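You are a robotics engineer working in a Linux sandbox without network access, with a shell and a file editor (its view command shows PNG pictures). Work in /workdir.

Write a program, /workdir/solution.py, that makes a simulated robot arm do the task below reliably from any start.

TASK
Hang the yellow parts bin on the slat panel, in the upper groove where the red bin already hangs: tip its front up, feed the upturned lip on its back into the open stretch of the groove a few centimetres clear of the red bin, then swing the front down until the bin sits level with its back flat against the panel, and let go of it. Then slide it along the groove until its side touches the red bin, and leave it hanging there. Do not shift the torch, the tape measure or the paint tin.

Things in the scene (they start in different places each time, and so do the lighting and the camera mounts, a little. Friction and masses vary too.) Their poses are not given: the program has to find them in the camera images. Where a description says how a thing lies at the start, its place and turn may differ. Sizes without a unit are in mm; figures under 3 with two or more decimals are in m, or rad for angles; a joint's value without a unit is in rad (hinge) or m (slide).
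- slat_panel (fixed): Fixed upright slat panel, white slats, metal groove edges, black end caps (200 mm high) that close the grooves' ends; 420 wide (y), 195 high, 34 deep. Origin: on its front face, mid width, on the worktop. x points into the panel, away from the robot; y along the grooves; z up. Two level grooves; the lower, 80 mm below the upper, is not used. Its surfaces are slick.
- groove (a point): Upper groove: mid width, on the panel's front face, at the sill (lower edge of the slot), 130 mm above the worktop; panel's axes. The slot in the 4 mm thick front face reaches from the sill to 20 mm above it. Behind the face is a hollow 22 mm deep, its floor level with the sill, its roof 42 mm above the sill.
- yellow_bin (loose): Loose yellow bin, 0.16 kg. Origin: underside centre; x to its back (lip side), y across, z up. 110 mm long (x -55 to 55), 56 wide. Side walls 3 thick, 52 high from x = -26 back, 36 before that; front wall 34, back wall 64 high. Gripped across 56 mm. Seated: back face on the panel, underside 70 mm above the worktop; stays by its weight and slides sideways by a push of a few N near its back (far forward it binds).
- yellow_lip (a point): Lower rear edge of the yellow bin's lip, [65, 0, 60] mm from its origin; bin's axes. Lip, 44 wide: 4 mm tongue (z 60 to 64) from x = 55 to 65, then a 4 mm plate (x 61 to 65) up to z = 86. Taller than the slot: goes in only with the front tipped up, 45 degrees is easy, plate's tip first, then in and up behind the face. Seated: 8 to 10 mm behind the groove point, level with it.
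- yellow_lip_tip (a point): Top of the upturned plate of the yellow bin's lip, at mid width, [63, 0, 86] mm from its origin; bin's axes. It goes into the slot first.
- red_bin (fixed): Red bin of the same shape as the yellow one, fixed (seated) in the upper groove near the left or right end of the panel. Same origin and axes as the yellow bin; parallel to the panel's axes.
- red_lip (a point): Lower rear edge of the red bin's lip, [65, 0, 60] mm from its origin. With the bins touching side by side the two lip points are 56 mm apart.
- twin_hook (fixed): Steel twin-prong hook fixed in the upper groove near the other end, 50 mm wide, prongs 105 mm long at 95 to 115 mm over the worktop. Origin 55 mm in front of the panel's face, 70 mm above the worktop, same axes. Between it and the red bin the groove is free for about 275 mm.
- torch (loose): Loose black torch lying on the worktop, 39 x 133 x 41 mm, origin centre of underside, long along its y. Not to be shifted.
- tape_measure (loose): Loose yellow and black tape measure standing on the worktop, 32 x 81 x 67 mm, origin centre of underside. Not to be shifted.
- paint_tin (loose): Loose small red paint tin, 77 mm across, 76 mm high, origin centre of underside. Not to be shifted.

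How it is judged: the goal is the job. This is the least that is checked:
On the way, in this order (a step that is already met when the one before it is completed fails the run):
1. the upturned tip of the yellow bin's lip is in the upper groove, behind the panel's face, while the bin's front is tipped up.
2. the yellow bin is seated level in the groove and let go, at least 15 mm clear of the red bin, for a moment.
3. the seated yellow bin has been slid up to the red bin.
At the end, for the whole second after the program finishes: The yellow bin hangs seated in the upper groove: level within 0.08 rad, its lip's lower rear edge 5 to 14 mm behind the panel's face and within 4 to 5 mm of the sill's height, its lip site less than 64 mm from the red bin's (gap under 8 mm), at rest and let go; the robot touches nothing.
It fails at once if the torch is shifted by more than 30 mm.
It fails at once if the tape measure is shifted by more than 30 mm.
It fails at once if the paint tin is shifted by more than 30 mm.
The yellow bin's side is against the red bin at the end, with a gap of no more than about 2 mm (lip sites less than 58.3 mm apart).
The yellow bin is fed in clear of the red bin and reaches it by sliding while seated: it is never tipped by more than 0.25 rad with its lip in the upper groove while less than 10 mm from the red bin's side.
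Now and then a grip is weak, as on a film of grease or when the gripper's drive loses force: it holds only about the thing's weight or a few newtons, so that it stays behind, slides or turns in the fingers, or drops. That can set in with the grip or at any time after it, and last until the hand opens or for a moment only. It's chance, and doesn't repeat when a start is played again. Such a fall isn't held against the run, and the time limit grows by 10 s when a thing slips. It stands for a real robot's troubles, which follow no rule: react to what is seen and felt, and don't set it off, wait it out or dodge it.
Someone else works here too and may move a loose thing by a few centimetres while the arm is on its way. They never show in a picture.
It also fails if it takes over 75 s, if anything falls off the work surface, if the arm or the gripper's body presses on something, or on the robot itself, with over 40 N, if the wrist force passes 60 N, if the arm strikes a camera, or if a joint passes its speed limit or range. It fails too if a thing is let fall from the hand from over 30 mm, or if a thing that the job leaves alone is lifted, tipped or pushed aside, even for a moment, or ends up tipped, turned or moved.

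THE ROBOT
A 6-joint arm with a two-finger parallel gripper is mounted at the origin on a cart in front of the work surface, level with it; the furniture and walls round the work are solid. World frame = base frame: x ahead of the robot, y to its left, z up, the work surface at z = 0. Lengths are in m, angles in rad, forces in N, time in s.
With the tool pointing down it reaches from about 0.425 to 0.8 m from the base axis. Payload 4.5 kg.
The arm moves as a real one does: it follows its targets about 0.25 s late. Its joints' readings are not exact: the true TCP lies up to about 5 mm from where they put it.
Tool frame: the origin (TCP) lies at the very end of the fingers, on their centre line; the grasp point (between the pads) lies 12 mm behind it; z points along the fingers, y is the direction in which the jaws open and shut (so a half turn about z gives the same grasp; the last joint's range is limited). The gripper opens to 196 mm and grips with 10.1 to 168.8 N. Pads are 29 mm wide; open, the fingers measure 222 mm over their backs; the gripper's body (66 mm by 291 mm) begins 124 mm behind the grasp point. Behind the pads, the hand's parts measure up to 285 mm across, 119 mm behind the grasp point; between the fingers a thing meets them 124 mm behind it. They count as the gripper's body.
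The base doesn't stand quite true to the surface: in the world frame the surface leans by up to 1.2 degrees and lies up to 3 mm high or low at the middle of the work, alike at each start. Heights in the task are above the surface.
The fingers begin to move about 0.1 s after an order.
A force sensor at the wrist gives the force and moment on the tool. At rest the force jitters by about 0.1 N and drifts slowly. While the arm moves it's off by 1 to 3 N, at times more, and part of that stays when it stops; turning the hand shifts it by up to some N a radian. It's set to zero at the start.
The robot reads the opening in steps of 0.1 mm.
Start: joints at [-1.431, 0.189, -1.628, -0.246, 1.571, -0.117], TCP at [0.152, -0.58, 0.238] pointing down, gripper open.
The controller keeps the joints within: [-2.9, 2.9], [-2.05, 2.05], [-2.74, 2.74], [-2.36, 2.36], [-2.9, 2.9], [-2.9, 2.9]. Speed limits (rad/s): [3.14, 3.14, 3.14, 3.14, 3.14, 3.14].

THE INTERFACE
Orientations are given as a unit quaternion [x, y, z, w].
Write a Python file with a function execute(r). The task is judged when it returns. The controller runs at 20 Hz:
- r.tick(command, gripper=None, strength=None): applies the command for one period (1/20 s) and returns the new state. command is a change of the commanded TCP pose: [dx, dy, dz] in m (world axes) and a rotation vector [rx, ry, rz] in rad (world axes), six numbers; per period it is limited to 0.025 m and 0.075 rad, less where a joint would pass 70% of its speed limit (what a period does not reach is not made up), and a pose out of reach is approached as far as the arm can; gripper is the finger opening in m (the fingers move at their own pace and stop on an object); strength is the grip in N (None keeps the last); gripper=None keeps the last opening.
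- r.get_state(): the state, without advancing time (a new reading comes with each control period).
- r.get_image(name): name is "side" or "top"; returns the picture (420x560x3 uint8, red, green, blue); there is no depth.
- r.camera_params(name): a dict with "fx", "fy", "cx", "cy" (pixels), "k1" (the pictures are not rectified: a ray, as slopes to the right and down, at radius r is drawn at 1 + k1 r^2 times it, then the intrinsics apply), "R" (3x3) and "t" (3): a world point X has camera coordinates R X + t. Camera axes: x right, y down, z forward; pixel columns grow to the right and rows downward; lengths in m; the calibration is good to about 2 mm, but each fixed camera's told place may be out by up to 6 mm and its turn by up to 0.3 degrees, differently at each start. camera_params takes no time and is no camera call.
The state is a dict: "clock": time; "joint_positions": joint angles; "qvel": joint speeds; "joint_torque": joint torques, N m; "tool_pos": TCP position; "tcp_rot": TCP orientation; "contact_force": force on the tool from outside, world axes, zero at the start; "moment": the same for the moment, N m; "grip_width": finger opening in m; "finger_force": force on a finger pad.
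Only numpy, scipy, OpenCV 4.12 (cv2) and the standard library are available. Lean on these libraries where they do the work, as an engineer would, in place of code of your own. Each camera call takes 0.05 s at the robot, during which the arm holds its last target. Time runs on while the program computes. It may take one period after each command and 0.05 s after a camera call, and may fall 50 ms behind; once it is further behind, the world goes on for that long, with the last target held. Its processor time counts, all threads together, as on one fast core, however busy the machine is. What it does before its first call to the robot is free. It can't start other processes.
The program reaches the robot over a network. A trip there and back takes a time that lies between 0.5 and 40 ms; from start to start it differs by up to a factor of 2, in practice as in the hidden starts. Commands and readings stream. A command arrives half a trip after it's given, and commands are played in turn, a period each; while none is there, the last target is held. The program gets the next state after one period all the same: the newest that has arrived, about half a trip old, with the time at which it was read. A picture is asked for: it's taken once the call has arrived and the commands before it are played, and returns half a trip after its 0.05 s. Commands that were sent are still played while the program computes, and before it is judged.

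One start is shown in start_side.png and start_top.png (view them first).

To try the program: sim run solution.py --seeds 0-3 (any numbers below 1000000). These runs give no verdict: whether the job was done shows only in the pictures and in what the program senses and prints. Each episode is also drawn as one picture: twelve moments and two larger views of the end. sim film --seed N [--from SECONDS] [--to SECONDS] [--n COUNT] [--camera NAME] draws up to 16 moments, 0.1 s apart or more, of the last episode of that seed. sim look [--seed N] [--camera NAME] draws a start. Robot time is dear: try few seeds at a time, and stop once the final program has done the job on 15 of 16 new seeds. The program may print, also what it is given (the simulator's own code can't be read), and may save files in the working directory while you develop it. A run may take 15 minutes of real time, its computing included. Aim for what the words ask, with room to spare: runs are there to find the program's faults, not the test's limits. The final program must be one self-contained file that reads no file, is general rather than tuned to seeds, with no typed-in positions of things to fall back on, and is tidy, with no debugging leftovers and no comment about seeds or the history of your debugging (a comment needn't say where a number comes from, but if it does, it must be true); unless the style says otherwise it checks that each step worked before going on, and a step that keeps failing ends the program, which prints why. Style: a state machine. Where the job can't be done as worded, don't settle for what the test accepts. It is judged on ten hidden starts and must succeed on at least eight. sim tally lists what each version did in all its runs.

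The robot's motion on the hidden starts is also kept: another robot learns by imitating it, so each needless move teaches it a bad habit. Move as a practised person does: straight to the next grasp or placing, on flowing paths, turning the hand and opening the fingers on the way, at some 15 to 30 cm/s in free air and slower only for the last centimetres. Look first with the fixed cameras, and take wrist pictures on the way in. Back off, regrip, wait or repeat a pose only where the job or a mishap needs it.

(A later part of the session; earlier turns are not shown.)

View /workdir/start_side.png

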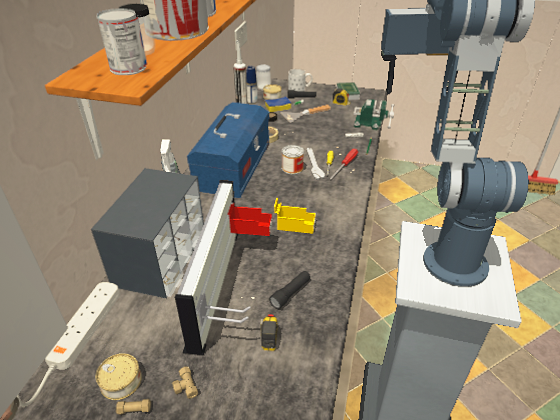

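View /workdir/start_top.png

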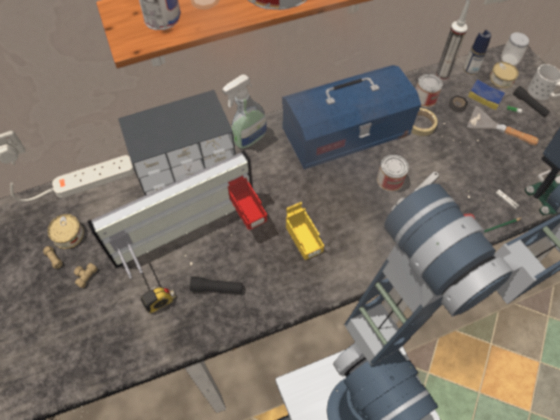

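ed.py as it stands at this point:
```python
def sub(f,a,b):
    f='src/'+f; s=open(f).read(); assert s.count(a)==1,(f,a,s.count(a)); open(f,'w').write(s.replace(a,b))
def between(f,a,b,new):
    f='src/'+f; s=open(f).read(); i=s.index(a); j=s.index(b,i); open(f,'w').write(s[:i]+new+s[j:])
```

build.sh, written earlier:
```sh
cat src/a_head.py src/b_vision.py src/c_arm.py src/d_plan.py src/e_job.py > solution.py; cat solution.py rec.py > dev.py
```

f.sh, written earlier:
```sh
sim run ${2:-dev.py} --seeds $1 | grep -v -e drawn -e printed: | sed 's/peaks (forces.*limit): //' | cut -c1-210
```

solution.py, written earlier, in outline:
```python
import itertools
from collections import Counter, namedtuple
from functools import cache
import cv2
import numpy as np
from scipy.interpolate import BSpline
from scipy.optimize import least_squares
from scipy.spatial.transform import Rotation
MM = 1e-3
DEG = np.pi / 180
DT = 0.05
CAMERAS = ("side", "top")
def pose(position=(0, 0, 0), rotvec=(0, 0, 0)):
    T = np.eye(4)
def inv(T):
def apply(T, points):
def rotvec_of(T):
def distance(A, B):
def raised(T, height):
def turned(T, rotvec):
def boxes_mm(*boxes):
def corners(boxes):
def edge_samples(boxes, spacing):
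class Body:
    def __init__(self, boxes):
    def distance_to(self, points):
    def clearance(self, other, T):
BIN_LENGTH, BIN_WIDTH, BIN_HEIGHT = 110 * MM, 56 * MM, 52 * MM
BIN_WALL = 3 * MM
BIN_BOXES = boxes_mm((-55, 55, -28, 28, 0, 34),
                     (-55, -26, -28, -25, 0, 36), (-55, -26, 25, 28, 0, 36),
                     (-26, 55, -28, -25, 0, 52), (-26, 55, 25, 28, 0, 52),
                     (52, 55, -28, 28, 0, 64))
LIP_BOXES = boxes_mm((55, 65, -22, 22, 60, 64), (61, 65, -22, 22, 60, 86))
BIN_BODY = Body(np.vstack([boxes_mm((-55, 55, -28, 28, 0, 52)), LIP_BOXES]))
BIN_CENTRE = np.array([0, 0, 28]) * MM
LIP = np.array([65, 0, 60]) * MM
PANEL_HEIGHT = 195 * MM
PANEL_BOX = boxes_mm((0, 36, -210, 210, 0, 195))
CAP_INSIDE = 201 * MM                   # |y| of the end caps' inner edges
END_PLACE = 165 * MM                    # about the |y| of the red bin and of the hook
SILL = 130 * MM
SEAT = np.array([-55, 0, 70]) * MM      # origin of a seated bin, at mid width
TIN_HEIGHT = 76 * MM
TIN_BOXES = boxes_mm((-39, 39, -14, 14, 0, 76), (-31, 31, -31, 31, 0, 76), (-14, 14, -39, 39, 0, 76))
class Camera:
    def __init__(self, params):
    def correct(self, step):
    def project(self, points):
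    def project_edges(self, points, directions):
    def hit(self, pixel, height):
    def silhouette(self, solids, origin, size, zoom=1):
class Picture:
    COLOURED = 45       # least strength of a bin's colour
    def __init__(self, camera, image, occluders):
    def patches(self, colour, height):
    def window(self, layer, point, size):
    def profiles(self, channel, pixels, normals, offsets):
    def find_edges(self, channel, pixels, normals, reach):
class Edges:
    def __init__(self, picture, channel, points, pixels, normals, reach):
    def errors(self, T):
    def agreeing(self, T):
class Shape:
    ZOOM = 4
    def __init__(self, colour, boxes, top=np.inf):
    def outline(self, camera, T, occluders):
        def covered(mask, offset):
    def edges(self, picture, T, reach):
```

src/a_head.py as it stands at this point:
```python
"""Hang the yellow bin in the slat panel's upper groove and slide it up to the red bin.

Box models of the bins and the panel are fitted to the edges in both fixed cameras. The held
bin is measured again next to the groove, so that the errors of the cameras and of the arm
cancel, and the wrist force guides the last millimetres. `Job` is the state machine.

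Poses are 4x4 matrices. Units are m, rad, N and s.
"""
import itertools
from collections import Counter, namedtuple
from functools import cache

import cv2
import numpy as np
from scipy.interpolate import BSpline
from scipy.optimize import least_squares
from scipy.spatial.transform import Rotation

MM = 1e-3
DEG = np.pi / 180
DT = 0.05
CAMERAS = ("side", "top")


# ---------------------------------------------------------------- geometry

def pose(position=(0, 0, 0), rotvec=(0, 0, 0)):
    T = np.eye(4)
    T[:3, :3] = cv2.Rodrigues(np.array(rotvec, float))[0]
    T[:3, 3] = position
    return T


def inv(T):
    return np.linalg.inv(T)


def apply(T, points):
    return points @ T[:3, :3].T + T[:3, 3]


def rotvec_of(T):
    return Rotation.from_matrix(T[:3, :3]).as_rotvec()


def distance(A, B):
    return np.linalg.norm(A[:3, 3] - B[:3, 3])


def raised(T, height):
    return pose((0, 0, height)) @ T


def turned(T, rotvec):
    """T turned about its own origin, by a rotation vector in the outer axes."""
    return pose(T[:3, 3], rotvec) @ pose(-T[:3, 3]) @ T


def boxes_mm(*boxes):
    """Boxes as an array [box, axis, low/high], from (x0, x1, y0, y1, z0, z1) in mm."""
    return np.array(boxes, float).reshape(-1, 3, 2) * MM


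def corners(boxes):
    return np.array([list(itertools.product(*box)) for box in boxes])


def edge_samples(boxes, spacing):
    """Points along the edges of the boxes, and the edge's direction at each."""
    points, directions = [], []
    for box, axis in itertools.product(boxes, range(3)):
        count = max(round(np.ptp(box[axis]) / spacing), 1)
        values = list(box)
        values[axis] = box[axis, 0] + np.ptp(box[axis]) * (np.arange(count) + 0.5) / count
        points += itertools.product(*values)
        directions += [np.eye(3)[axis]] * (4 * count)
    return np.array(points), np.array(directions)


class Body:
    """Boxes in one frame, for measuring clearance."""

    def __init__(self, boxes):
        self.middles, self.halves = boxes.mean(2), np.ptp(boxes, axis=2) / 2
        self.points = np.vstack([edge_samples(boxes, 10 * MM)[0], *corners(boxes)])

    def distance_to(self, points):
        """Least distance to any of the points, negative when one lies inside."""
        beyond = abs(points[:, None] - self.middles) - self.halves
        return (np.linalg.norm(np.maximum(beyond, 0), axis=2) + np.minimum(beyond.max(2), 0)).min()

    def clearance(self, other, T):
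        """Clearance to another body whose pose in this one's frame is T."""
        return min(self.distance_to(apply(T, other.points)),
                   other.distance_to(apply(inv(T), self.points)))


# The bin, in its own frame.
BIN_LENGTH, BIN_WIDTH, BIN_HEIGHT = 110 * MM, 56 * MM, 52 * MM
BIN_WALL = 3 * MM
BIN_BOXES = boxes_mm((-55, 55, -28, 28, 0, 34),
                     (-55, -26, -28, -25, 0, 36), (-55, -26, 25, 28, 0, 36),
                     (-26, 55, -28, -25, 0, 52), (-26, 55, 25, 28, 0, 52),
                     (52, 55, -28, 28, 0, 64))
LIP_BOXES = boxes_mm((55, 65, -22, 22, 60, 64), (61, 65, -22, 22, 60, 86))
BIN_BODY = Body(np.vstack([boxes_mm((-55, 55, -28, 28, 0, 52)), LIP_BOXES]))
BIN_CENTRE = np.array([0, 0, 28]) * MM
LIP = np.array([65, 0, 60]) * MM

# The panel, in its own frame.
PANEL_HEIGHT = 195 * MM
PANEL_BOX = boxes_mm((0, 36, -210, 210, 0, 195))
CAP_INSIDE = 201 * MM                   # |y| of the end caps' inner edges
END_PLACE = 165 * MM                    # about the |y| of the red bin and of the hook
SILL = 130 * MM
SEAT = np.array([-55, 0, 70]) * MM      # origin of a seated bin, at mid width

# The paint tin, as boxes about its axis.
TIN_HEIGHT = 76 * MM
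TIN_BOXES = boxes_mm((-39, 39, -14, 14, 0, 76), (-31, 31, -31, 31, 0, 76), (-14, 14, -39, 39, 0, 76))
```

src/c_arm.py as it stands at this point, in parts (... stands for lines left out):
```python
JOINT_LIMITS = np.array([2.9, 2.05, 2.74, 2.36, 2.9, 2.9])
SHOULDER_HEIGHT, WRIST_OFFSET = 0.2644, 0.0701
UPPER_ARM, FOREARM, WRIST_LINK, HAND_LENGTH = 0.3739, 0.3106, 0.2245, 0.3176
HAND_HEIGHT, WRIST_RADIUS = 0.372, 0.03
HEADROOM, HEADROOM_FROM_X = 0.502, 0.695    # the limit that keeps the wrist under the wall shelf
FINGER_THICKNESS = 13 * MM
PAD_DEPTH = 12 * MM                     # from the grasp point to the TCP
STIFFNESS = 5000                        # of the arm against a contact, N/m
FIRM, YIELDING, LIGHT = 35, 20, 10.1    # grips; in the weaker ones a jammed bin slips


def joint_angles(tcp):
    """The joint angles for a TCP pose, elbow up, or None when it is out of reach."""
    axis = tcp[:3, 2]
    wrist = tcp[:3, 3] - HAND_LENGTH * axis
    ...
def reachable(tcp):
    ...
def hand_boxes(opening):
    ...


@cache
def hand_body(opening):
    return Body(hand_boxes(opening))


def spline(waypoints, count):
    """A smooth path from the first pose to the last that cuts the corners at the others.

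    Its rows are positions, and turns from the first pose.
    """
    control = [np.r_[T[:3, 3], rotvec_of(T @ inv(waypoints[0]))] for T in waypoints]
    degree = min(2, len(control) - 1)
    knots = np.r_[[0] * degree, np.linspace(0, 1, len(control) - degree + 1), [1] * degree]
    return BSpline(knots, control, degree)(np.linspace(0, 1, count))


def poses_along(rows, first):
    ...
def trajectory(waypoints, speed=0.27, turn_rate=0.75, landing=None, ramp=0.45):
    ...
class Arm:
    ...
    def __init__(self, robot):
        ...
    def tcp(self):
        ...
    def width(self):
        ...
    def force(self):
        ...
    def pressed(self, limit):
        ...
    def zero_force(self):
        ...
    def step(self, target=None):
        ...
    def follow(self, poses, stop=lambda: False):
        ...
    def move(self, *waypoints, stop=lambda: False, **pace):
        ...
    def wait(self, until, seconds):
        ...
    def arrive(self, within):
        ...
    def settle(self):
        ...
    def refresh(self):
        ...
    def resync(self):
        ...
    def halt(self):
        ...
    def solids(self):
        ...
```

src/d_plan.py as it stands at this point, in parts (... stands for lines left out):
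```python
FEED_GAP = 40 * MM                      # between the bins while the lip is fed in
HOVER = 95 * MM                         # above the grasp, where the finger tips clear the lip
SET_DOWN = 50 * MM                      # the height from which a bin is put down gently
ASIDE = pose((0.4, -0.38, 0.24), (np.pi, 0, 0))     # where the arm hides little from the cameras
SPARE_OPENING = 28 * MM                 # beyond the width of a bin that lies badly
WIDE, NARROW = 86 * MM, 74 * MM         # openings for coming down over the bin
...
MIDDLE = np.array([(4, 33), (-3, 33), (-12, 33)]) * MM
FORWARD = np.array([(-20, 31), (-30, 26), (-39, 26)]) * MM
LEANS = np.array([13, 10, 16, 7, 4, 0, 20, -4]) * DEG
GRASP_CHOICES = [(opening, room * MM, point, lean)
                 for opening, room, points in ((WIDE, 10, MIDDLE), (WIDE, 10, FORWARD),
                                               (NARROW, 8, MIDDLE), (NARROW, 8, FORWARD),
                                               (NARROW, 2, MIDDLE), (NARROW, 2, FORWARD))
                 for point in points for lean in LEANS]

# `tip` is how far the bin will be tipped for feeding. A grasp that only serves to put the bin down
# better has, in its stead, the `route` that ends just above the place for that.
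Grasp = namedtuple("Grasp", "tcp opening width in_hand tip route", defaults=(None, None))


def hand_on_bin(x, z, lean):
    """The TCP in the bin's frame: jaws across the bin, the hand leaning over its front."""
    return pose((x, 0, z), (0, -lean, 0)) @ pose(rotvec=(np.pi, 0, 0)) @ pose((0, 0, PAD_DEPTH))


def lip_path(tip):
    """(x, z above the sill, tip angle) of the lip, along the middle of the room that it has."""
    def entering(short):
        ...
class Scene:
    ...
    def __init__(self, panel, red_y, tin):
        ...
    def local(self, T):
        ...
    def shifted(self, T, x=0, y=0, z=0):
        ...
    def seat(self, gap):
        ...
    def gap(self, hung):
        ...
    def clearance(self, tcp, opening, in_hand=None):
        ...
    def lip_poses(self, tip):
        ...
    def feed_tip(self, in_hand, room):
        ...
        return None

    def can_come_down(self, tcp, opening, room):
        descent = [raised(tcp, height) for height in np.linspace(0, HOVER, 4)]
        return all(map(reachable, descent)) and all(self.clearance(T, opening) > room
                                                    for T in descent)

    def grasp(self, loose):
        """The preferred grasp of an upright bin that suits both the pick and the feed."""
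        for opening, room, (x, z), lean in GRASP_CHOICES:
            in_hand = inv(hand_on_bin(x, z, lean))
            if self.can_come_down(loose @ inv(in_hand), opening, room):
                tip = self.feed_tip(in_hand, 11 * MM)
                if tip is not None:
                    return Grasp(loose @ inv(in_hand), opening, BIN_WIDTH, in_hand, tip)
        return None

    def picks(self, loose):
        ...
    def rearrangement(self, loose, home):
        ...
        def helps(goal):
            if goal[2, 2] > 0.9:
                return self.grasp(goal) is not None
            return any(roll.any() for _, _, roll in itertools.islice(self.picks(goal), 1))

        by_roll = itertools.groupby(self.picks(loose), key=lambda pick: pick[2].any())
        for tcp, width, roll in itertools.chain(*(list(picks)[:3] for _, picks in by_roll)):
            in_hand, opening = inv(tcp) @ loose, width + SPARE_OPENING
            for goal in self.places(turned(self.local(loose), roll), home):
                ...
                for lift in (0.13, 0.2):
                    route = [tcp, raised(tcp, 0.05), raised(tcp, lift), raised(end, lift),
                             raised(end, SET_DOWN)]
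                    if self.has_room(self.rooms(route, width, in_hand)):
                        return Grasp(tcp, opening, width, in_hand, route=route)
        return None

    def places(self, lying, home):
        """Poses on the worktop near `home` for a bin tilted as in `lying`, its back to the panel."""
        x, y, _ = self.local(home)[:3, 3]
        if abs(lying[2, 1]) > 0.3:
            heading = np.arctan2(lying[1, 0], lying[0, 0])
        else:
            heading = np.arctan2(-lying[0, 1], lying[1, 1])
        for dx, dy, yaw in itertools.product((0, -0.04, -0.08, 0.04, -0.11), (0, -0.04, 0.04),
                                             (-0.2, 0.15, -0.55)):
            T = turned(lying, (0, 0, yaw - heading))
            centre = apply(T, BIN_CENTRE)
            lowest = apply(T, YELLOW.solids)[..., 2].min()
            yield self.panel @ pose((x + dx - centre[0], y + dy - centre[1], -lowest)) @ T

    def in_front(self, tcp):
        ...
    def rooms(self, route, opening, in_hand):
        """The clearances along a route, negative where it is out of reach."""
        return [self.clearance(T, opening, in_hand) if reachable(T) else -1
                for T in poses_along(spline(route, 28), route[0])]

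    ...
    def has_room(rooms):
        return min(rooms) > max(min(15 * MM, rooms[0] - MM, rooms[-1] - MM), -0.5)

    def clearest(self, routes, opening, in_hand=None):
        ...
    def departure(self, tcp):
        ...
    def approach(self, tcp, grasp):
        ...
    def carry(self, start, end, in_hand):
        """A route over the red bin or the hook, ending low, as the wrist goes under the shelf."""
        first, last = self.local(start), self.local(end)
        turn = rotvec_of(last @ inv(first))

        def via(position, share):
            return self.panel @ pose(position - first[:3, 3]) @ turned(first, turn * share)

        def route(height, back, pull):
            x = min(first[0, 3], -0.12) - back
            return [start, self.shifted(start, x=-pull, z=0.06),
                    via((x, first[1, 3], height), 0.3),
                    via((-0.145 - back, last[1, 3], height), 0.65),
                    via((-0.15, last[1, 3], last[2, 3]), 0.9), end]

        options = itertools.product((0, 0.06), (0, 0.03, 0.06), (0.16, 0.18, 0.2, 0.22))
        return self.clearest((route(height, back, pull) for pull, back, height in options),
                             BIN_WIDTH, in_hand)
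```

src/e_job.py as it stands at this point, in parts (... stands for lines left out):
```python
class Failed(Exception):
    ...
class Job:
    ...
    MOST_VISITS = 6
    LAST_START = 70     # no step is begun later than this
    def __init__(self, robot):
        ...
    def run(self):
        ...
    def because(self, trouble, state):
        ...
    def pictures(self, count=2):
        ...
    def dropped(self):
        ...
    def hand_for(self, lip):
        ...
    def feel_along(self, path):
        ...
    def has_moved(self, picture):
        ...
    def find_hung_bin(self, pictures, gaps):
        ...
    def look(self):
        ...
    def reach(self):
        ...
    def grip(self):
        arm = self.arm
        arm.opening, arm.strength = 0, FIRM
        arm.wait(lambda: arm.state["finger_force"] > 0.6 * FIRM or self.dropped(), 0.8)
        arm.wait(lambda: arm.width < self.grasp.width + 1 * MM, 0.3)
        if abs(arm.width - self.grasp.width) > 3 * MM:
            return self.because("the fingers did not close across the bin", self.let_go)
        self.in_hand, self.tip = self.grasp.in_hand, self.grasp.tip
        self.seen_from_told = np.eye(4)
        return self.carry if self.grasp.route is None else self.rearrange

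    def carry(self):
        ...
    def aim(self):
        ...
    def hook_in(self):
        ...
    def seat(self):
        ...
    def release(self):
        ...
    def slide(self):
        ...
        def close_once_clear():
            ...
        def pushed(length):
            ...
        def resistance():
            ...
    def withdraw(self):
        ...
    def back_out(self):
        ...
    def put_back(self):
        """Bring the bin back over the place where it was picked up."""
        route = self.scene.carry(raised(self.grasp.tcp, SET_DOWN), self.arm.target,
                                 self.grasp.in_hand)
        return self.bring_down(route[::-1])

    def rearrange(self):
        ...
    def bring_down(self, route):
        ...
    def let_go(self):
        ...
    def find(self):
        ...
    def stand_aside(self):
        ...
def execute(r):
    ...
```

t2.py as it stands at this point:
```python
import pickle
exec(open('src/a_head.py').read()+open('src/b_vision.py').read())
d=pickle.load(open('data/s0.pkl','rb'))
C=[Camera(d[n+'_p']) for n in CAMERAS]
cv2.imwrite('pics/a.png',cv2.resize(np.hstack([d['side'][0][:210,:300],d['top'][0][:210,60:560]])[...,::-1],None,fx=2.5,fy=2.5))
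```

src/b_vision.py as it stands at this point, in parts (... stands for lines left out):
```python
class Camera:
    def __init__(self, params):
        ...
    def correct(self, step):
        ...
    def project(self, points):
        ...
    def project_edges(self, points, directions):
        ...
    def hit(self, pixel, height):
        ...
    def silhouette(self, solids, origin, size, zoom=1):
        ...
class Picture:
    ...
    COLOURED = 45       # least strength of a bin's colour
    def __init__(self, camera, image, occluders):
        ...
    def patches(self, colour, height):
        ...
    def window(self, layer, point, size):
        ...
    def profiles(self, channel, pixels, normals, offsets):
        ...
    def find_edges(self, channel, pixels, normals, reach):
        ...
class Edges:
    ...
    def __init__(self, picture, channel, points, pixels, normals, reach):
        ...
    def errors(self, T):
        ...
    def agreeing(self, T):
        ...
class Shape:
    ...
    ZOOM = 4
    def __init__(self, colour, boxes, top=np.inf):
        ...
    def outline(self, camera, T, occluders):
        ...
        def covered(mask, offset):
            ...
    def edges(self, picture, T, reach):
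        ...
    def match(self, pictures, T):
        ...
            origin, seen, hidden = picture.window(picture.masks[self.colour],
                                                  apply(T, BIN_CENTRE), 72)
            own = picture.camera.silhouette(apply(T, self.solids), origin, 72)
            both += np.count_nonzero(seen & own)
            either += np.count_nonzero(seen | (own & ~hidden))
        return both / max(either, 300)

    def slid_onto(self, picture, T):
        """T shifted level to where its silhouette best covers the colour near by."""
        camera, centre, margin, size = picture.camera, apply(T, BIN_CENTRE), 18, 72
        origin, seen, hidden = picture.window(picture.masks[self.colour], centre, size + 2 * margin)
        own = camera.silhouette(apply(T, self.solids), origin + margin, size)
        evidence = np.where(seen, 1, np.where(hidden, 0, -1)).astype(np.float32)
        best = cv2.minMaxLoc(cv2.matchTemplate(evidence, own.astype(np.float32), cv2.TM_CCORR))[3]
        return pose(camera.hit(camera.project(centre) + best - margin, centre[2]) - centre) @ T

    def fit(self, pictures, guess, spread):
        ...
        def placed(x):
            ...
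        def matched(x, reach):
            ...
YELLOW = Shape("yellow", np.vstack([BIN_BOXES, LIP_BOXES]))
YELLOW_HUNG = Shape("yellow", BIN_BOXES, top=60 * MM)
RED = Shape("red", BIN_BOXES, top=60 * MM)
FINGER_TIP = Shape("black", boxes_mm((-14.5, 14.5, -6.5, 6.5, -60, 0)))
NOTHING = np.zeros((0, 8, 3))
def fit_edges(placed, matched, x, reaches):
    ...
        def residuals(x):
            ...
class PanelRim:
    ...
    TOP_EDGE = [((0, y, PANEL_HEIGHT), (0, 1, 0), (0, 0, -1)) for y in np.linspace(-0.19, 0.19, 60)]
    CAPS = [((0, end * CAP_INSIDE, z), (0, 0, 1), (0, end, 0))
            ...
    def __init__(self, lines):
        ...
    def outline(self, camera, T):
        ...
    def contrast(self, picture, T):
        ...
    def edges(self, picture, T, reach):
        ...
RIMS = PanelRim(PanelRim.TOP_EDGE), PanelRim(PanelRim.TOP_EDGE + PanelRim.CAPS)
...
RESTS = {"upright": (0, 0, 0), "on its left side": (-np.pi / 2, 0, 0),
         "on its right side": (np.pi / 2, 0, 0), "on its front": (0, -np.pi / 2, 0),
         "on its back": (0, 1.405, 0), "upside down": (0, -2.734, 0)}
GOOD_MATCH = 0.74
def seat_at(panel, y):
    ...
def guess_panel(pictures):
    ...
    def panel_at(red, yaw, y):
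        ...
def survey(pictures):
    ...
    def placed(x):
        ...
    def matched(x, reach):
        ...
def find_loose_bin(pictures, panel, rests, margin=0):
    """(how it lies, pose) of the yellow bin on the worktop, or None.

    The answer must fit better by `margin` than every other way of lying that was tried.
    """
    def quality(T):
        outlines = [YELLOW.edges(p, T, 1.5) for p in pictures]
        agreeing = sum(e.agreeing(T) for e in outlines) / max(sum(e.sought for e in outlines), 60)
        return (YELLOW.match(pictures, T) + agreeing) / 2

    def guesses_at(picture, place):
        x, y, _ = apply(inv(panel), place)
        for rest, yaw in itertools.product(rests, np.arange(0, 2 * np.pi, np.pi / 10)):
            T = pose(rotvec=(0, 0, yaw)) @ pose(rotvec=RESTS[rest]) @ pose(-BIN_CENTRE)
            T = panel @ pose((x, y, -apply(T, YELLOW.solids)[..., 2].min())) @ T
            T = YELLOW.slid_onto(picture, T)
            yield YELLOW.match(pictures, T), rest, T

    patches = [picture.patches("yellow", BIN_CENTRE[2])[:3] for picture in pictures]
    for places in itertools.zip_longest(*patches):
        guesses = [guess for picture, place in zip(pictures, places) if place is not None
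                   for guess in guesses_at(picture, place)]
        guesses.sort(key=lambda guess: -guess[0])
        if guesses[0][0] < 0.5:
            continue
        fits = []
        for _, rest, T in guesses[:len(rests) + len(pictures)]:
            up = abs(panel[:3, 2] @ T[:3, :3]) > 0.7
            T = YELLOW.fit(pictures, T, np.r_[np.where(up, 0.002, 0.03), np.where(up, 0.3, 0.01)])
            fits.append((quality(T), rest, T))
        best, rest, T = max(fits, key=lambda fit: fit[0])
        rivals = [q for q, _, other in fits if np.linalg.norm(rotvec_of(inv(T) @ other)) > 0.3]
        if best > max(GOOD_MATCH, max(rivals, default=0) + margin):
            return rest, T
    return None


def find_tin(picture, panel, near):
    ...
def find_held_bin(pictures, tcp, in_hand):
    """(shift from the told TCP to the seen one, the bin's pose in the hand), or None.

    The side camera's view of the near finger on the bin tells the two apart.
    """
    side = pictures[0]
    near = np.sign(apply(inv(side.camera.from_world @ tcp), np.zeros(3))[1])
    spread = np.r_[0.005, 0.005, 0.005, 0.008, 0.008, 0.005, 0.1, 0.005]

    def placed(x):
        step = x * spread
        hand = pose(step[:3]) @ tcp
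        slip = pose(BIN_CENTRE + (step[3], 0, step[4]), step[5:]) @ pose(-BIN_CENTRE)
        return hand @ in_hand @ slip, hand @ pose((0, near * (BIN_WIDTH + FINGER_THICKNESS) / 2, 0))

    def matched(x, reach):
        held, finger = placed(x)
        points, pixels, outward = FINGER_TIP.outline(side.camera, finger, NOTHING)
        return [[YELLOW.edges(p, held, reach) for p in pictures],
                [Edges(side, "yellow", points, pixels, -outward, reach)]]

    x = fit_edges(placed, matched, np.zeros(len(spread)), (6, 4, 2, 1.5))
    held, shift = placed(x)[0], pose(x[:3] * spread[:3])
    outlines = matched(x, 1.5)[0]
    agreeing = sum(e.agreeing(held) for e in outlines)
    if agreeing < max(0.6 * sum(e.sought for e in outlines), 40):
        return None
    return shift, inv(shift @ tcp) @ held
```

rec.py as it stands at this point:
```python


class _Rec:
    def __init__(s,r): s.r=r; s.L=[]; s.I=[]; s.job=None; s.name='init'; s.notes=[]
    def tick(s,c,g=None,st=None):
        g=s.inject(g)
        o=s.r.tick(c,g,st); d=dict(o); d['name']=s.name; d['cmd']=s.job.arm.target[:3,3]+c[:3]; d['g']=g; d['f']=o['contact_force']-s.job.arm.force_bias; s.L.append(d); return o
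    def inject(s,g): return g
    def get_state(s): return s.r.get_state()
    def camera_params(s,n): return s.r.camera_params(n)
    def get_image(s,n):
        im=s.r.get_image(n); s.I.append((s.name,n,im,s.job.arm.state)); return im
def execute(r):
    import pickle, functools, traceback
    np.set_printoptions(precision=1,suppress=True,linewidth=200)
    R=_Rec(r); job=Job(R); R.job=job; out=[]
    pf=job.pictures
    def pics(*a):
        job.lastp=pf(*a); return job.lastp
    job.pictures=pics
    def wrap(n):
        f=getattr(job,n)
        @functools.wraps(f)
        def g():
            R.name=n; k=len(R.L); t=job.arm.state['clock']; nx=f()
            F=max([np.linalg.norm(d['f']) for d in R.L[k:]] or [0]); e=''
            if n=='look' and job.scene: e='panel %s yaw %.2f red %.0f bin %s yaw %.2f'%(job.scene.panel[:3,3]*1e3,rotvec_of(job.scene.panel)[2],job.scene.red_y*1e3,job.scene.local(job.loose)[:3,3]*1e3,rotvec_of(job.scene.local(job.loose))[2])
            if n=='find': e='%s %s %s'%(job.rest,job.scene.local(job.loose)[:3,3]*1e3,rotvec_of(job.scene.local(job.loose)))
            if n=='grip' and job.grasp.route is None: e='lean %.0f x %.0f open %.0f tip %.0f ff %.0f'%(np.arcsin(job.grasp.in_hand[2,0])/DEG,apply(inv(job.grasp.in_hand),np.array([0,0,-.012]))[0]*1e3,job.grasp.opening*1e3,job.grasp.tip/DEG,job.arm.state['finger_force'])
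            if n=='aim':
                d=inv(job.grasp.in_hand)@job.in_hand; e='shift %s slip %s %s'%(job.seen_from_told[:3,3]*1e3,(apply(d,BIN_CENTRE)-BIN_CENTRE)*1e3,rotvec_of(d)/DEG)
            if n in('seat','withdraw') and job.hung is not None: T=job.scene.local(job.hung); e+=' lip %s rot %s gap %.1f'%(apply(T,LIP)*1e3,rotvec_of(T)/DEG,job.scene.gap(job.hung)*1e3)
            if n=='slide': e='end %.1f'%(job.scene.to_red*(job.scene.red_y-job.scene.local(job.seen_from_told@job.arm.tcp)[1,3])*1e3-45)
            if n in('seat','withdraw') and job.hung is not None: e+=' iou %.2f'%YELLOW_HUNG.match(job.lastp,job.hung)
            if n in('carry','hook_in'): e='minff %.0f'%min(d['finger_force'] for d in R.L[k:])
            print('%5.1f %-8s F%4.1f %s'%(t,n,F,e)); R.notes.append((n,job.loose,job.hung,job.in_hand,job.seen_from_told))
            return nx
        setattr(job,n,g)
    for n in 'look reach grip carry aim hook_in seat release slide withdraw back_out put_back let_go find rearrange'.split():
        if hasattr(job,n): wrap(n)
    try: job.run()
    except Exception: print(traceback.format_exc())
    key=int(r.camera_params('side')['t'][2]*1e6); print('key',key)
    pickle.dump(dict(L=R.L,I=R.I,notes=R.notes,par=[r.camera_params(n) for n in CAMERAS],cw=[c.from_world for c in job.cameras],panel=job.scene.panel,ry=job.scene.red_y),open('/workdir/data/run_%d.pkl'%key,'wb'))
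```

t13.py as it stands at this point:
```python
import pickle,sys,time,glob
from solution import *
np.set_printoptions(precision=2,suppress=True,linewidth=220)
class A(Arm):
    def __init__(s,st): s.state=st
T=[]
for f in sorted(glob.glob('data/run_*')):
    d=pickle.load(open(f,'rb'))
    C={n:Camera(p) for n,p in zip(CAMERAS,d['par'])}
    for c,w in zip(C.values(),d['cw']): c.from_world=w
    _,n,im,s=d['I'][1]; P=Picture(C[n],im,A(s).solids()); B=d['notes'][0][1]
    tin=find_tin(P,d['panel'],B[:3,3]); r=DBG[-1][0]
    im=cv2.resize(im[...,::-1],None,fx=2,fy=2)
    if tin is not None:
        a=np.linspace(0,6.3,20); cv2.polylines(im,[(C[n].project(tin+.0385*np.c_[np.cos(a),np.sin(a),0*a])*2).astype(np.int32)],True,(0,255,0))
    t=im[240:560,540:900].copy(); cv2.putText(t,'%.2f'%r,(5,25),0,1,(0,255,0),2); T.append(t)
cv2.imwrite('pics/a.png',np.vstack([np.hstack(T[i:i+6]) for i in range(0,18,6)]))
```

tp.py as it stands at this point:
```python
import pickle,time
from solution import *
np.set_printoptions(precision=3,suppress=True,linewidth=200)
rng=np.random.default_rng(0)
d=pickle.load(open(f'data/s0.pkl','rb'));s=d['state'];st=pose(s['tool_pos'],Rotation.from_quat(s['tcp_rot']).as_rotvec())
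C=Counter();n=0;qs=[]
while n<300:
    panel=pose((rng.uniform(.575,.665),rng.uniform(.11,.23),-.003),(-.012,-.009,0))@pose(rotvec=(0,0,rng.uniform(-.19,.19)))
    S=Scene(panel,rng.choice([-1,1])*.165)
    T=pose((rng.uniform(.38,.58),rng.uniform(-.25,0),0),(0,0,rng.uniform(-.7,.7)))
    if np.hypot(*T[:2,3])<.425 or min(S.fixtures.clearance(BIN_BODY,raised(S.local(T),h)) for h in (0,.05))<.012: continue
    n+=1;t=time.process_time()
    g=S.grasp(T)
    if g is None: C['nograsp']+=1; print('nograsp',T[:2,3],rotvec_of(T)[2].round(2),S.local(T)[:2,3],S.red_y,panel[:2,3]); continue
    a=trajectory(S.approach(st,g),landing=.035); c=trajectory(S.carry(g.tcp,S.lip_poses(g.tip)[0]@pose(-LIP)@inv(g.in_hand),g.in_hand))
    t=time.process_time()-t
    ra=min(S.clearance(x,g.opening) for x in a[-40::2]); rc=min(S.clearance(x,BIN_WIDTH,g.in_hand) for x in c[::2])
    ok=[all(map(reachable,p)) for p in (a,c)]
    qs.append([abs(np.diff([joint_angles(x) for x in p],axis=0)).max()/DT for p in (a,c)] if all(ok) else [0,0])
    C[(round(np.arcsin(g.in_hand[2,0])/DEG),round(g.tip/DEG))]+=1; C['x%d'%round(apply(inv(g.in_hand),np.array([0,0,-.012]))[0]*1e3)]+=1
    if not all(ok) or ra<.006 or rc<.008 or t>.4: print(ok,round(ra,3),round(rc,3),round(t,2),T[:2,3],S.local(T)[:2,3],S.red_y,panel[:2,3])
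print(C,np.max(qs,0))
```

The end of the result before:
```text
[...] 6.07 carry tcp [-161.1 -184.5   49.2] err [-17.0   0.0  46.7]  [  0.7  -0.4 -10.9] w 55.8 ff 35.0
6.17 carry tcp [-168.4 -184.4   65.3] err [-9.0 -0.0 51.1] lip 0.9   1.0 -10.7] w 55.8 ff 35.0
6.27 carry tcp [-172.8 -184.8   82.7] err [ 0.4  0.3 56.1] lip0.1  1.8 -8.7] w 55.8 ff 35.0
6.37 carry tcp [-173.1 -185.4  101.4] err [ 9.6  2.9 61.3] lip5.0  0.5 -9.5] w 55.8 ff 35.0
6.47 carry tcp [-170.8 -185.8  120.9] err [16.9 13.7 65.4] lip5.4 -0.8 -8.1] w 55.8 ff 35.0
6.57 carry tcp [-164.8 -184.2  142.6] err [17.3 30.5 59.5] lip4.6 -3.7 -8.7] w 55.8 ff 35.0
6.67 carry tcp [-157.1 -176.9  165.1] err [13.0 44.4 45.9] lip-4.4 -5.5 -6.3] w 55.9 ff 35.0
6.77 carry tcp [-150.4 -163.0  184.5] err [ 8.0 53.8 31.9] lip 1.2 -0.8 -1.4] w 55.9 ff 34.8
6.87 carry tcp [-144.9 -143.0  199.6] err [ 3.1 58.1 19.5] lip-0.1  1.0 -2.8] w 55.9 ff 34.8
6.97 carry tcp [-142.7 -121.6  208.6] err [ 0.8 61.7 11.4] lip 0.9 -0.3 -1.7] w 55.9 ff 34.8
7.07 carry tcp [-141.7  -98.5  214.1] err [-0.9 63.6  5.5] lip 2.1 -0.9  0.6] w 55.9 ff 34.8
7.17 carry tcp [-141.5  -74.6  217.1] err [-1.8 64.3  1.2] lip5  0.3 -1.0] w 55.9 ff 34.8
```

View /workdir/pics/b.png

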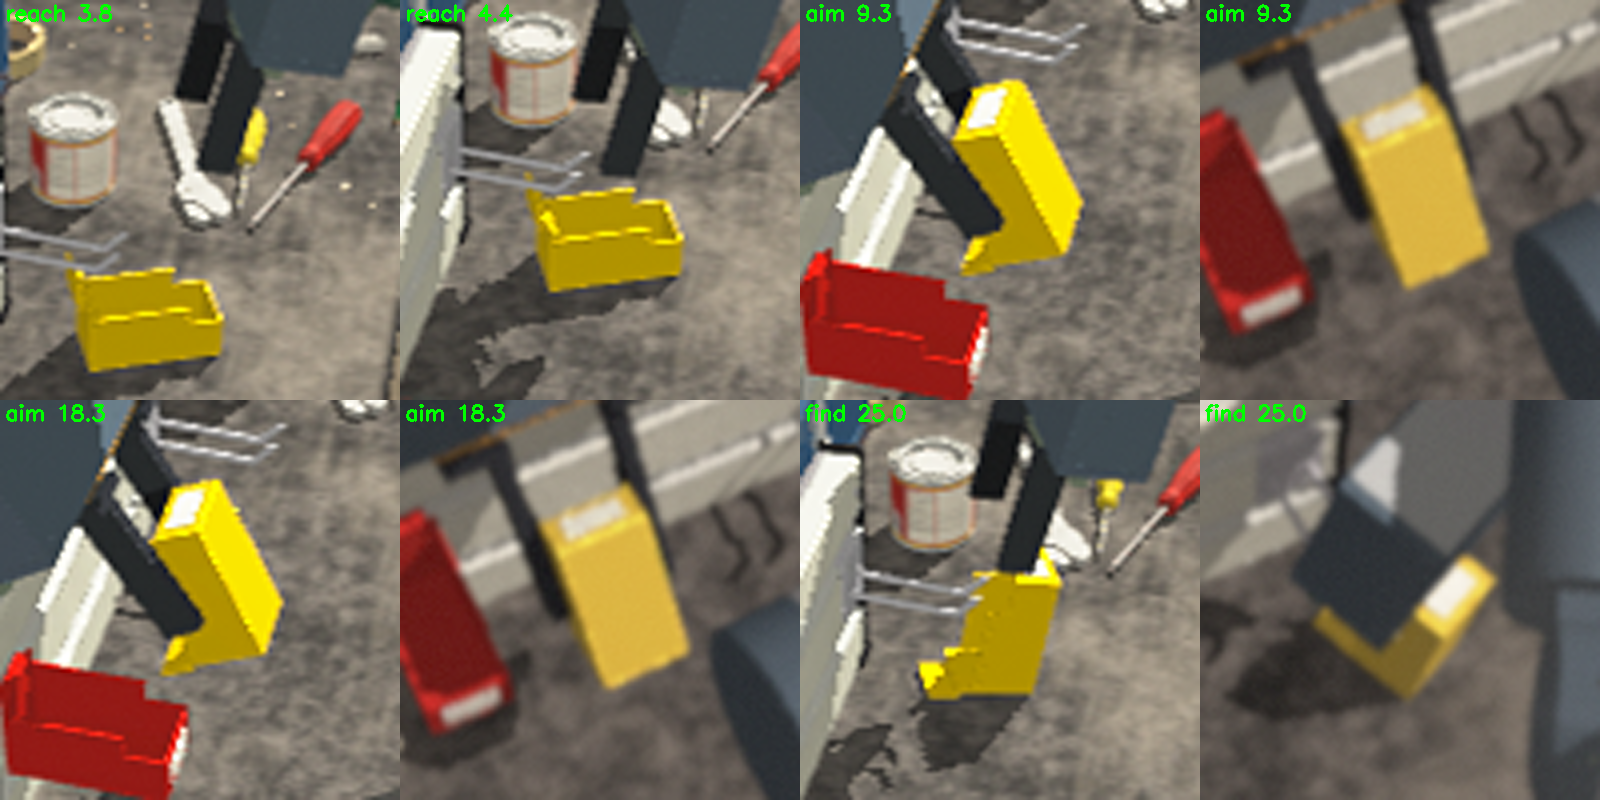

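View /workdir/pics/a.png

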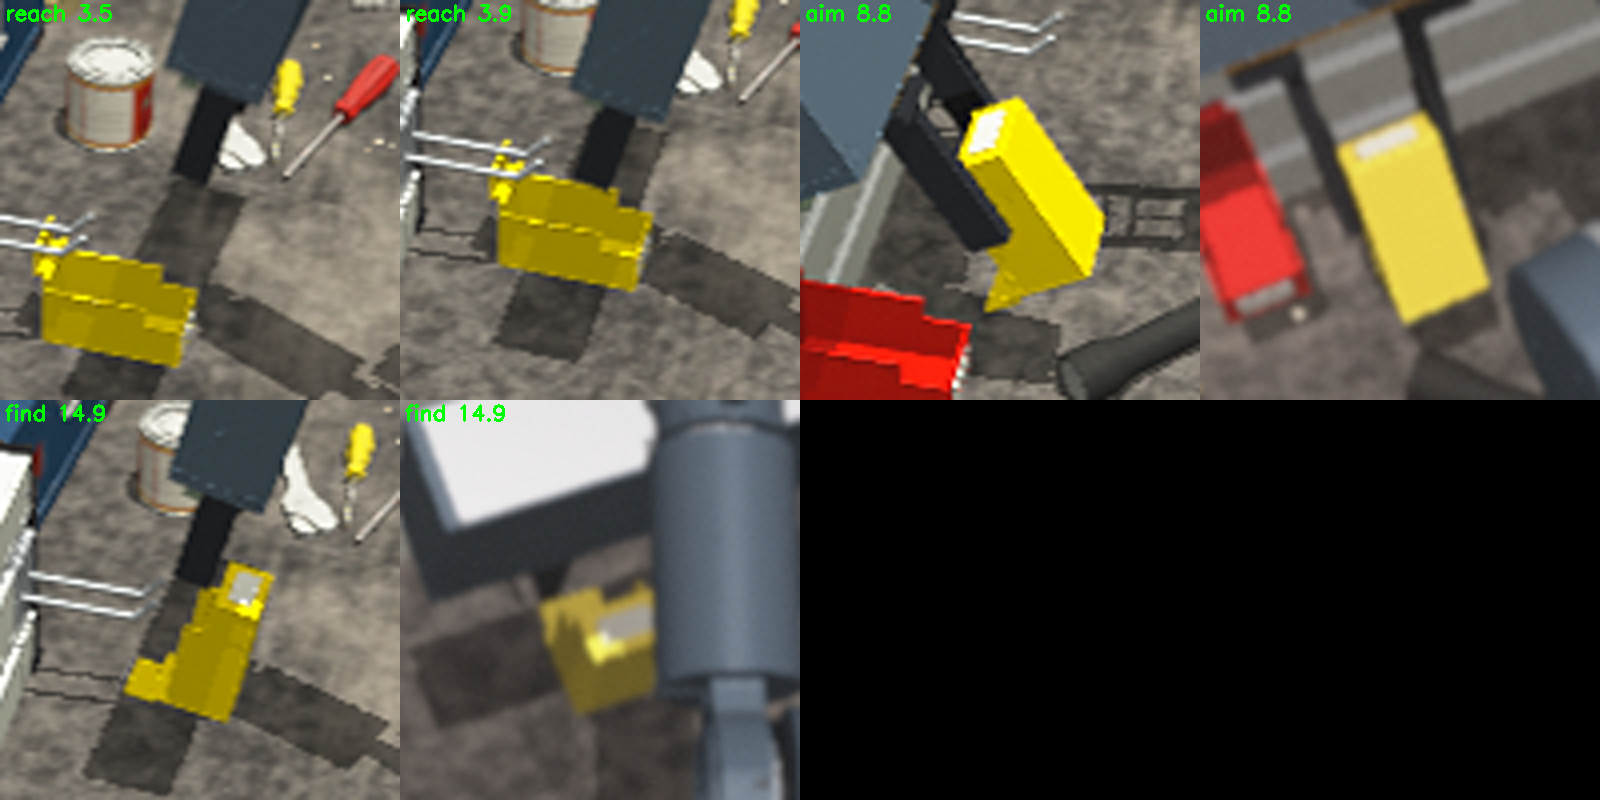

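```bash
cd /workdir; python3 - <<'E'
from ed import *
sub('a_head.py','from scipy.spatial','from scipy.signal import lfilter\nfrom scipy.spatial')
between('c_arm.py','def spline(','class Arm','''def trajectory(waypoints, speed=0.27, turn_rate=0.75, landing=None, ramp=0.45, lag=0):
    """One pose per period on a spline from the first pose to the last, cutting the corners between.

    With `landing` it slows to that speed towards the end. With `lag` the poses are those that
    an arm reaches which follows that many seconds late.
    """
    first = waypoints[0]
    control = [np.r_[T[:3, 3] - first[:3, 3], rotvec_of(T @ inv(first))] for T in waypoints]
    degree = min(2, len(control) - 1)
    knots = np.r_[[0] * degree, np.linspace(0, 1, len(control) - degree + 1), [1] * degree]
    rows = BSpline(knots, control, degree)(np.linspace(0, 1, 240))

    steps = np.diff(rows, axis=0)
    lengths = np.linalg.norm(steps[:, :3], axis=1)
    brisk = np.hypot(lengths / speed, np.linalg.norm(steps[:, 3:], axis=1) / turn_rate) + 1e-9
    done = np.cumsum(brisk) - brisk / 2
    pace = np.minimum(np.sqrt(2 * np.minimum(done, brisk.sum() - done) / ramp), 1)
    if landing is not None:
        pace = np.minimum(pace, (landing + 1.8 * (lengths.sum() - np.cumsum(lengths))) / speed)
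    times = np.r_[0, np.cumsum(brisk / pace)]
    ticks = np.arange(DT, times[-1] + DT + 3 * lag, DT)
    rows = np.transpose([np.interp(ticks, times, column) for column in rows.T])
    rows = lfilter([DT], [DT + lag, -lag], rows, axis=0)
    return [pose(row[:3]) @ turned(first, row[3:]) for row in rows]


''')
sub('c_arm.py','FIRM, YIELDING','LAG = 0.17                              # the part of the arm\'s lateness that rounds corners\nFIRM, YIELDING')
sub('d_plan.py','for T in poses_along(spline(route, 28), route[0])]','for T in trajectory(route, lag=LAG)[::-3]]')
sub('d_plan.py','''        return min(rooms) > max(min(15 * MM''','''        return min(rooms) > max(min(12 * MM''')
between('d_plan.py','# `tip` is how far','\n\ndef hand_on_bin','''# (x, y) of the shifts that may bring a bin out from under something, shortest first.
WAYS_OUT = [(0, 0)] + [(length * MM * np.cos(angle * DEG), length * MM * np.sin(angle * DEG))
                       for length in (15, 30, 45, 60, 80, 100) for angle in (180, 225, 270, 135, 90)]

# `free` is the TCP pose from which the bin can be lifted straight up, and `tip` how far it will be
# tipped for feeding. A grasp that only serves to put the bin down better has instead a `route`,
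# from `free` to just above the place for that.
Grasp = namedtuple("Grasp", "tcp opening width in_hand free tip route", defaults=(None, None))
''')
between('d_plan.py','    def grasp(self','    def picks','''    def can_lift(self, tcp, width, in_hand):
        ascent = [raised(tcp, height) for height in np.linspace(0, 0.125, 6)]
        return all(map(reachable, ascent)) and all(self.clearance(T, width, in_hand) > 10 * MM
                                                   for T in ascent)

    def free_place(self, tcp, width, in_hand):
        """The nearest pose, just off the worktop, from which the held bin can be lifted."""
        least = min(self.clearance(tcp, width, in_hand) - MM, 3 * MM)
        for x, y in WAYS_OUT:
            way = [self.shifted(tcp, share * x, share * y, 2 * MM) for share in (0.2, 0.4, 0.7, 1)]
            if self.can_lift(way[-1], width, in_hand) and all(
                    self.clearance(T, width, in_hand) > least for T in way):
                return way[-1]
        return None

    def grasp(self, loose):
        """The preferred grasp of an upright bin that suits both the pick and the feed."""
        for opening, room, (x, z), lean in GRASP_CHOICES:
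            in_hand = inv(hand_on_bin(x, z, lean))
            tcp = loose @ inv(in_hand)
            if self.can_come_down(tcp, opening, room):
                tip = self.feed_tip(in_hand, 11 * MM)
                free = None if tip is None else self.free_place(tcp, BIN_WIDTH, in_hand)
                if free is not None:
                    return Grasp(tcp, opening, BIN_WIDTH, in_hand, free, tip)
        return None

''')
between('d_plan.py','            for goal in self.places(turned','    def places','''            free = self.free_place(tcp, width, in_hand)
            if free is None:
                continue
            for goal in self.places(turned(self.local(loose), roll), home):
                end = goal @ inv(in_hand)
                if not (self.in_front(end) and self.can_come_down(end, opening, 12 * MM)
                        and self.can_lift(end, width, in_hand) and (roll.any() or helps(goal))):
                    continue
                for lift in (0.13, 0.2):
                    route = [free, raised(free, 0.05), raised(free, lift), raised(end, lift),
                             raised(end, SET_DOWN)]
                    if self.has_room(self.rooms(route, width, in_hand)):
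                        return Grasp(tcp, opening, width, in_hand, free, route=route)
        return None

''')
sub('d_plan.py','''        for dx, dy, yaw in itertools.product((0, -0.04, -0.08, 0.04, -0.11), (0, -0.04, 0.04),
                                             (-0.2, 0.15, -0.55)):''','''        for yaw, dx, dy in itertools.product((-0.2, -0.55, 0.15, 1.1, -1.3),
                                             (0, -0.04, 0.04, -0.08, -0.11), (0, -0.05)):''')
between('d_plan.py','        def route(height','\n\n# ' if 0 else '                             BIN_WIDTH, in_hand)','''        def route(height, back, rise):
            x = min(first[0, 3], -0.12) - back
            return [start, raised(start, rise),
                    via((x, first[1, 3], height), 0.3),
                    via((-0.145 - back, last[1, 3], height), 0.65),
                    via((-0.15, last[1, 3], last[2, 3]), 0.9), end]

        options = itertools.product((0, 0.03, 0.06), (0.06, 0.15), (0.17, 0.2, 0.225))
        return self.clearest((route(height, back, rise) for back, rise, height in options),
''')
sub('e_job.py','''        return self.carry if self.grasp.route is None else self.rearrange

''','''        return self.draw_out

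    def draw_out(self):
        """Draw the bin out, low, from under or beside whatever would catch it when lifted."""
        arm, grasp = self.arm, self.grasp
        if distance(grasp.free, grasp.tcp) > 5 * MM:
            arm.zero_force()
            if not arm.move(raised(grasp.tcp, 2 * MM), grasp.free, speed=0.12, ramp=0.3,
                            stop=lambda: self.dropped() or arm.pressed(12)):
                arm.halt()
                return self.because("the bin did not come free", self.let_go)
            arm.arrive(8 * MM)
        return self.carry if grasp.route is None else self.rearrange

''')
sub('e_job.py','raised(self.grasp.tcp, SET_DOWN)','raised(self.grasp.free, SET_DOWN)')
sub('e_job.py','over the place where it was picked up','over the place where it was lifted')
between('b_vision.py','    held, shift = placed','    return shift','''    held, shift = placed(x)[0], pose(x[:3] * spread[:3])
    if YELLOW.quality(pictures, held) < 0.8:
        return None
''')
between('b_vision.py','    def quality(T)','    def guesses_at','')
sub('b_vision.py','fits.append((quality(T)','fits.append((YELLOW.quality(pictures, T)')
sub('b_vision.py','    def slid_onto','''    def quality(self, pictures, T):
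        """The mean of `match` and the share of the outline that lies on an edge."""
        outlines = [self.edges(picture, T, 1.5) for picture in pictures]
        agreeing = sum(e.agreeing(T) for e in outlines) / max(sum(e.sought for e in outlines), 60)
        return (self.match(pictures, T) + agreeing) / 2

    def slid_onto''')
s=open('rec.py').read()
s=s.replace("grip carry","grip draw_out carry").replace("            if n=='slide'","            if n=='aim' and len(job.lastp)==2: e+=' q %.2f'%YELLOW.quality(job.lastp,job.seen_from_told@job.arm.tcp@job.in_hand)\n            if n=='draw_out': e=str((job.scene.local(job.grasp.free)-job.scene.local(job.grasp.tcp))[:3,3]*1e3)\n            if n=='carry': e0=' room %.0f'%(1e3*min(job.scene.clearance(pose(d['tool_pos'],Rotation.from_quat(d['tcp_rot']).as_rotvec()),BIN_WIDTH,job.in_hand) for d in R.L[k:][::2])) if 0 else ''\n            if n=='slide'")
open('rec.py','w').write(s)
E
sh build.sh
cat > t14.py <<'E'
import pickle,sys,time,glob
from solution import *
class A(Arm):
    def __init__(s,st): s.state=st
for f in sorted(glob.glob('data/run_*')):
    d=pickle.load(open(f,'rb'));S=Scene(d['panel'],d['ry'],None)
    C={n:Camera(p) for n,p in zip(CAMERAS,d['par'])}
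    for c,w in zip(C.values(),d['cw']): c.from_world=w
    I=[x for x in d['I'] if x[0]=='aim'][:2]
    if not I: continue
    P=[Picture(C[n],im,np.vstack([A(s).solids(),S.red_solids])) for _,n,im,s in I]; n=[x for x in d['notes'] if x[0]=='aim'][0]
    L=[s for s in d['L'] if s['name']=='carry']
    print(f[9:16],'q %.2f'%YELLOW.quality(P,n[4]@A(I[1][3]).tcp@n[3]),'room %.0f'%(1e3*min(S.clearance(A(s).tcp,BIN_WIDTH,n[3]) for s in L[:-15])),end=' | ')
E
python3 t14.py
cat > tp.py <<'E'
import pickle,time
from solution import *
np.set_printoptions(precision=3,suppress=True,linewidth=200)
rng=np.random.default_rng(0)
d=pickle.load(open(f'data/s0.pkl','rb'));s=d['state'];st=pose(s['tool_pos'],Rotation.from_quat(s['tcp_rot']).as_rotvec())
C=Counter();n=0;qs=[];ts=[]
while n<400:
    panel=pose((rng.uniform(.575,.665),rng.uniform(.03,.23),-.003),(-.012,-.009,0))@pose(rotvec=(0,0,rng.uniform(-.19,.19)))
    S=Scene(panel,rng.choice([-1,1])*.165,np.array([rng.uniform(.52,.61),rng.uniform(-.38,-.28),.076]))
    T=pose((rng.uniform(.38,.57),rng.uniform(-.26,0),0),(0,0,rng.uniform(-.7,.7)))
    L=S.local(T); L=pose((*L[:2,3],0),(0,0,rotvec_of(L)[2])); T=panel@L
    P2=Body(PANEL_BOX)
    if np.hypot(*T[:2,3])<.425 or S.obstacles.clearance(BIN_BODY,L)<.0075 or P2.clearance(BIN_BODY,L)<.03: continue
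    n+=1;t=time.process_time()
    g=S.grasp(T)
    if g is None:
        g=S.rearrangement(T,T); C['nograsp' if g is None else 'rearr']+=1; print('nograsp' if g is None else 'rearr',T[:2,3],rotvec_of(L)[2].round(2),L[:2,3],S.red_y,panel[:2,3],round(time.process_time()-t,1)); continue
    ra=S.approach(st,g); t1=time.process_time(); rc=S.carry(g.free,S.lip_poses(g.tip)[0]@pose(-LIP)@inv(g.in_hand),g.in_hand)
    t2=time.process_time(); ts.append((t1-t,t2-t1)); a=trajectory(ra,landing=.035,lag=LAG); c=trajectory(rc,lag=LAG)
    ra=min(S.clearance(x,g.opening) for x in a[-50::2]); rc=min(S.clearance(x,BIN_WIDTH,g.in_hand) for x in c)
    ok=[all(map(reachable,p)) for p in (a,c)]
    qs.append([abs(np.diff([joint_angles(x) for x in p],axis=0)).max()/DT for p in (a,c)] if all(ok) else [0,0])
    C['out%d'%round(distance(g.free,g.tcp)*1e3)]+=1; C['x%d'%round(apply(inv(g.in_hand),np.array([0,0,-.012]))[0]*1e3)]+=1;C[g.opening]+=1
    if not all(ok) or ra<.005 or rc<.007: print(ok,round(ra,3),round(rc,3),T[:2,3],L[:2,3],S.red_y,panel[:2,3])
print(C,np.max(qs,0),np.percentile(ts,[50,90,100],axis=0))
E
echo; OMP_NUM_THREADS=1 python3 tp.py
```

```text
1271331 q 0.89 room 32 | 1277104 q 0.88 room 25 | 1277347 q 0.90 room 36 | 1284596 q 0.29 room -12 | 1287046 q 0.86 room 27 | 1287957 q 0.92 room 21 | 1288221 q 0.92 room 21 | 1290924 q 0.90 room 23 | 1291607 q 0.93 room 38 | 1293064 q 0.92 room 9 | 1294444 q 0.60 room -17 | 1296736 q 0.92 room 19 | 1296875 q 0.87 room 25 | 1299105 q 0.91 room 17 | 1302287 q 0.89 room 22 | 1302942 q 0.93 room 31 | 1304338 q 0.91 room 56 | 1304666 q 0.89 room 12 | 1307730 q 0.92 room 23 | 1307761 q 0.92 room 32 | 1308117 q 0.93 room 29 | 1310496 q 0.87 room 21 | 1310717 q 0.90 room 28 | 1312457 q 0.92 room 26 | 1318413 q 0.92 room 15 | 
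[True, False] 0.056 0.018 [ 0.454 -0.225] [-0.242 -0.435] -0.165 [0.665 0.226]
[True, True] 0.003 0.017 [ 0.557 -0.243] [ 0.056 -0.413] 0.165 [0.578 0.174]
[True, False] 0.015 0.012 [ 0.512 -0.079] [-0.126 -0.215] -0.165 [0.641 0.134]
nograsp [ 0.553 -0.104] -0.58 [-0.097 -0.227] 0.165 [0.646 0.124] 0.1
[True, False] 0.051 0.018 [ 0.517 -0.212] [-0.156 -0.302] -0.165 [0.662 0.095]
nograsp [ 0.535 -0.084] -0.63 [-0.037 -0.284] 0.165 [0.59  0.197] 0.1
[True, False] 0.013 0.018 [ 0.501 -0.129] [-0.114 -0.256] 0.165 [0.653 0.107]
nograsp [ 0.518 -0.145] -0.51 [-0.091 -0.219] 0.165 [0.626 0.067] 0.1
[True, False] 0.015 0.015 [ 0.502 -0.251] [-0.142 -0.377] -0.165 [0.662 0.118]
nograsp [ 0.517 -0.003] 0.61 [-0.106 -0.141] 0.165 [0.638 0.124] 0.1
nograsp [ 0.54  -0.185] -0.62 [-0.039 -0.267] -0.165 [0.593 0.08 ] 0.1
[True, True] 0.004 0.013 [ 0.566 -0.096] [-0.071 -0.254] -0.165 [0.623 0.161]
[True, False] 0.032 0.018 [ 0.478 -0.247] [-0.201 -0.409] -0.165 [0.665 0.168]
[True, False] 0.012 0.016 [ 0.543 -0.09 ] [-0.127 -0.256] -0.165 [0.65  0.175]
[True, False] 0.01 0.011 [ 0.537 -0.212] [-0.063 -0.317] -0.165 [0.651 0.09 ]
nograsp [ 0.552 -0.095] -0.72 [-0.056 -0.267] 0.165 [0.577 0.177] 0.1
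[True, False] 0.016 0.008 [ 0.536 -0.111] [-0.098 -0.223] 0.165 [0.66 0.1 ]
[True, False] 0.039 0.018 [ 0.529 -0.187] [-0.176 -0.316] -0.165 [0.653 0.153]
Counter({0.08600000000000001: 382, 'out2': 347, 'x4': 337, 'out15': 23, 'x-39': 17, 'out30': 14, 0.074: 12, 'x-30': 11, 'x-3': 11, 'x-12': 10, 'x-20': 8, 'out45': 6, 'nograsp': 6, 'out60': 2, 'out80': 1, 'out100': 1}) [1.272 2.065] [[0.037 0.035]
 [0.061 0.065]
 [0.263 0.553]]
```

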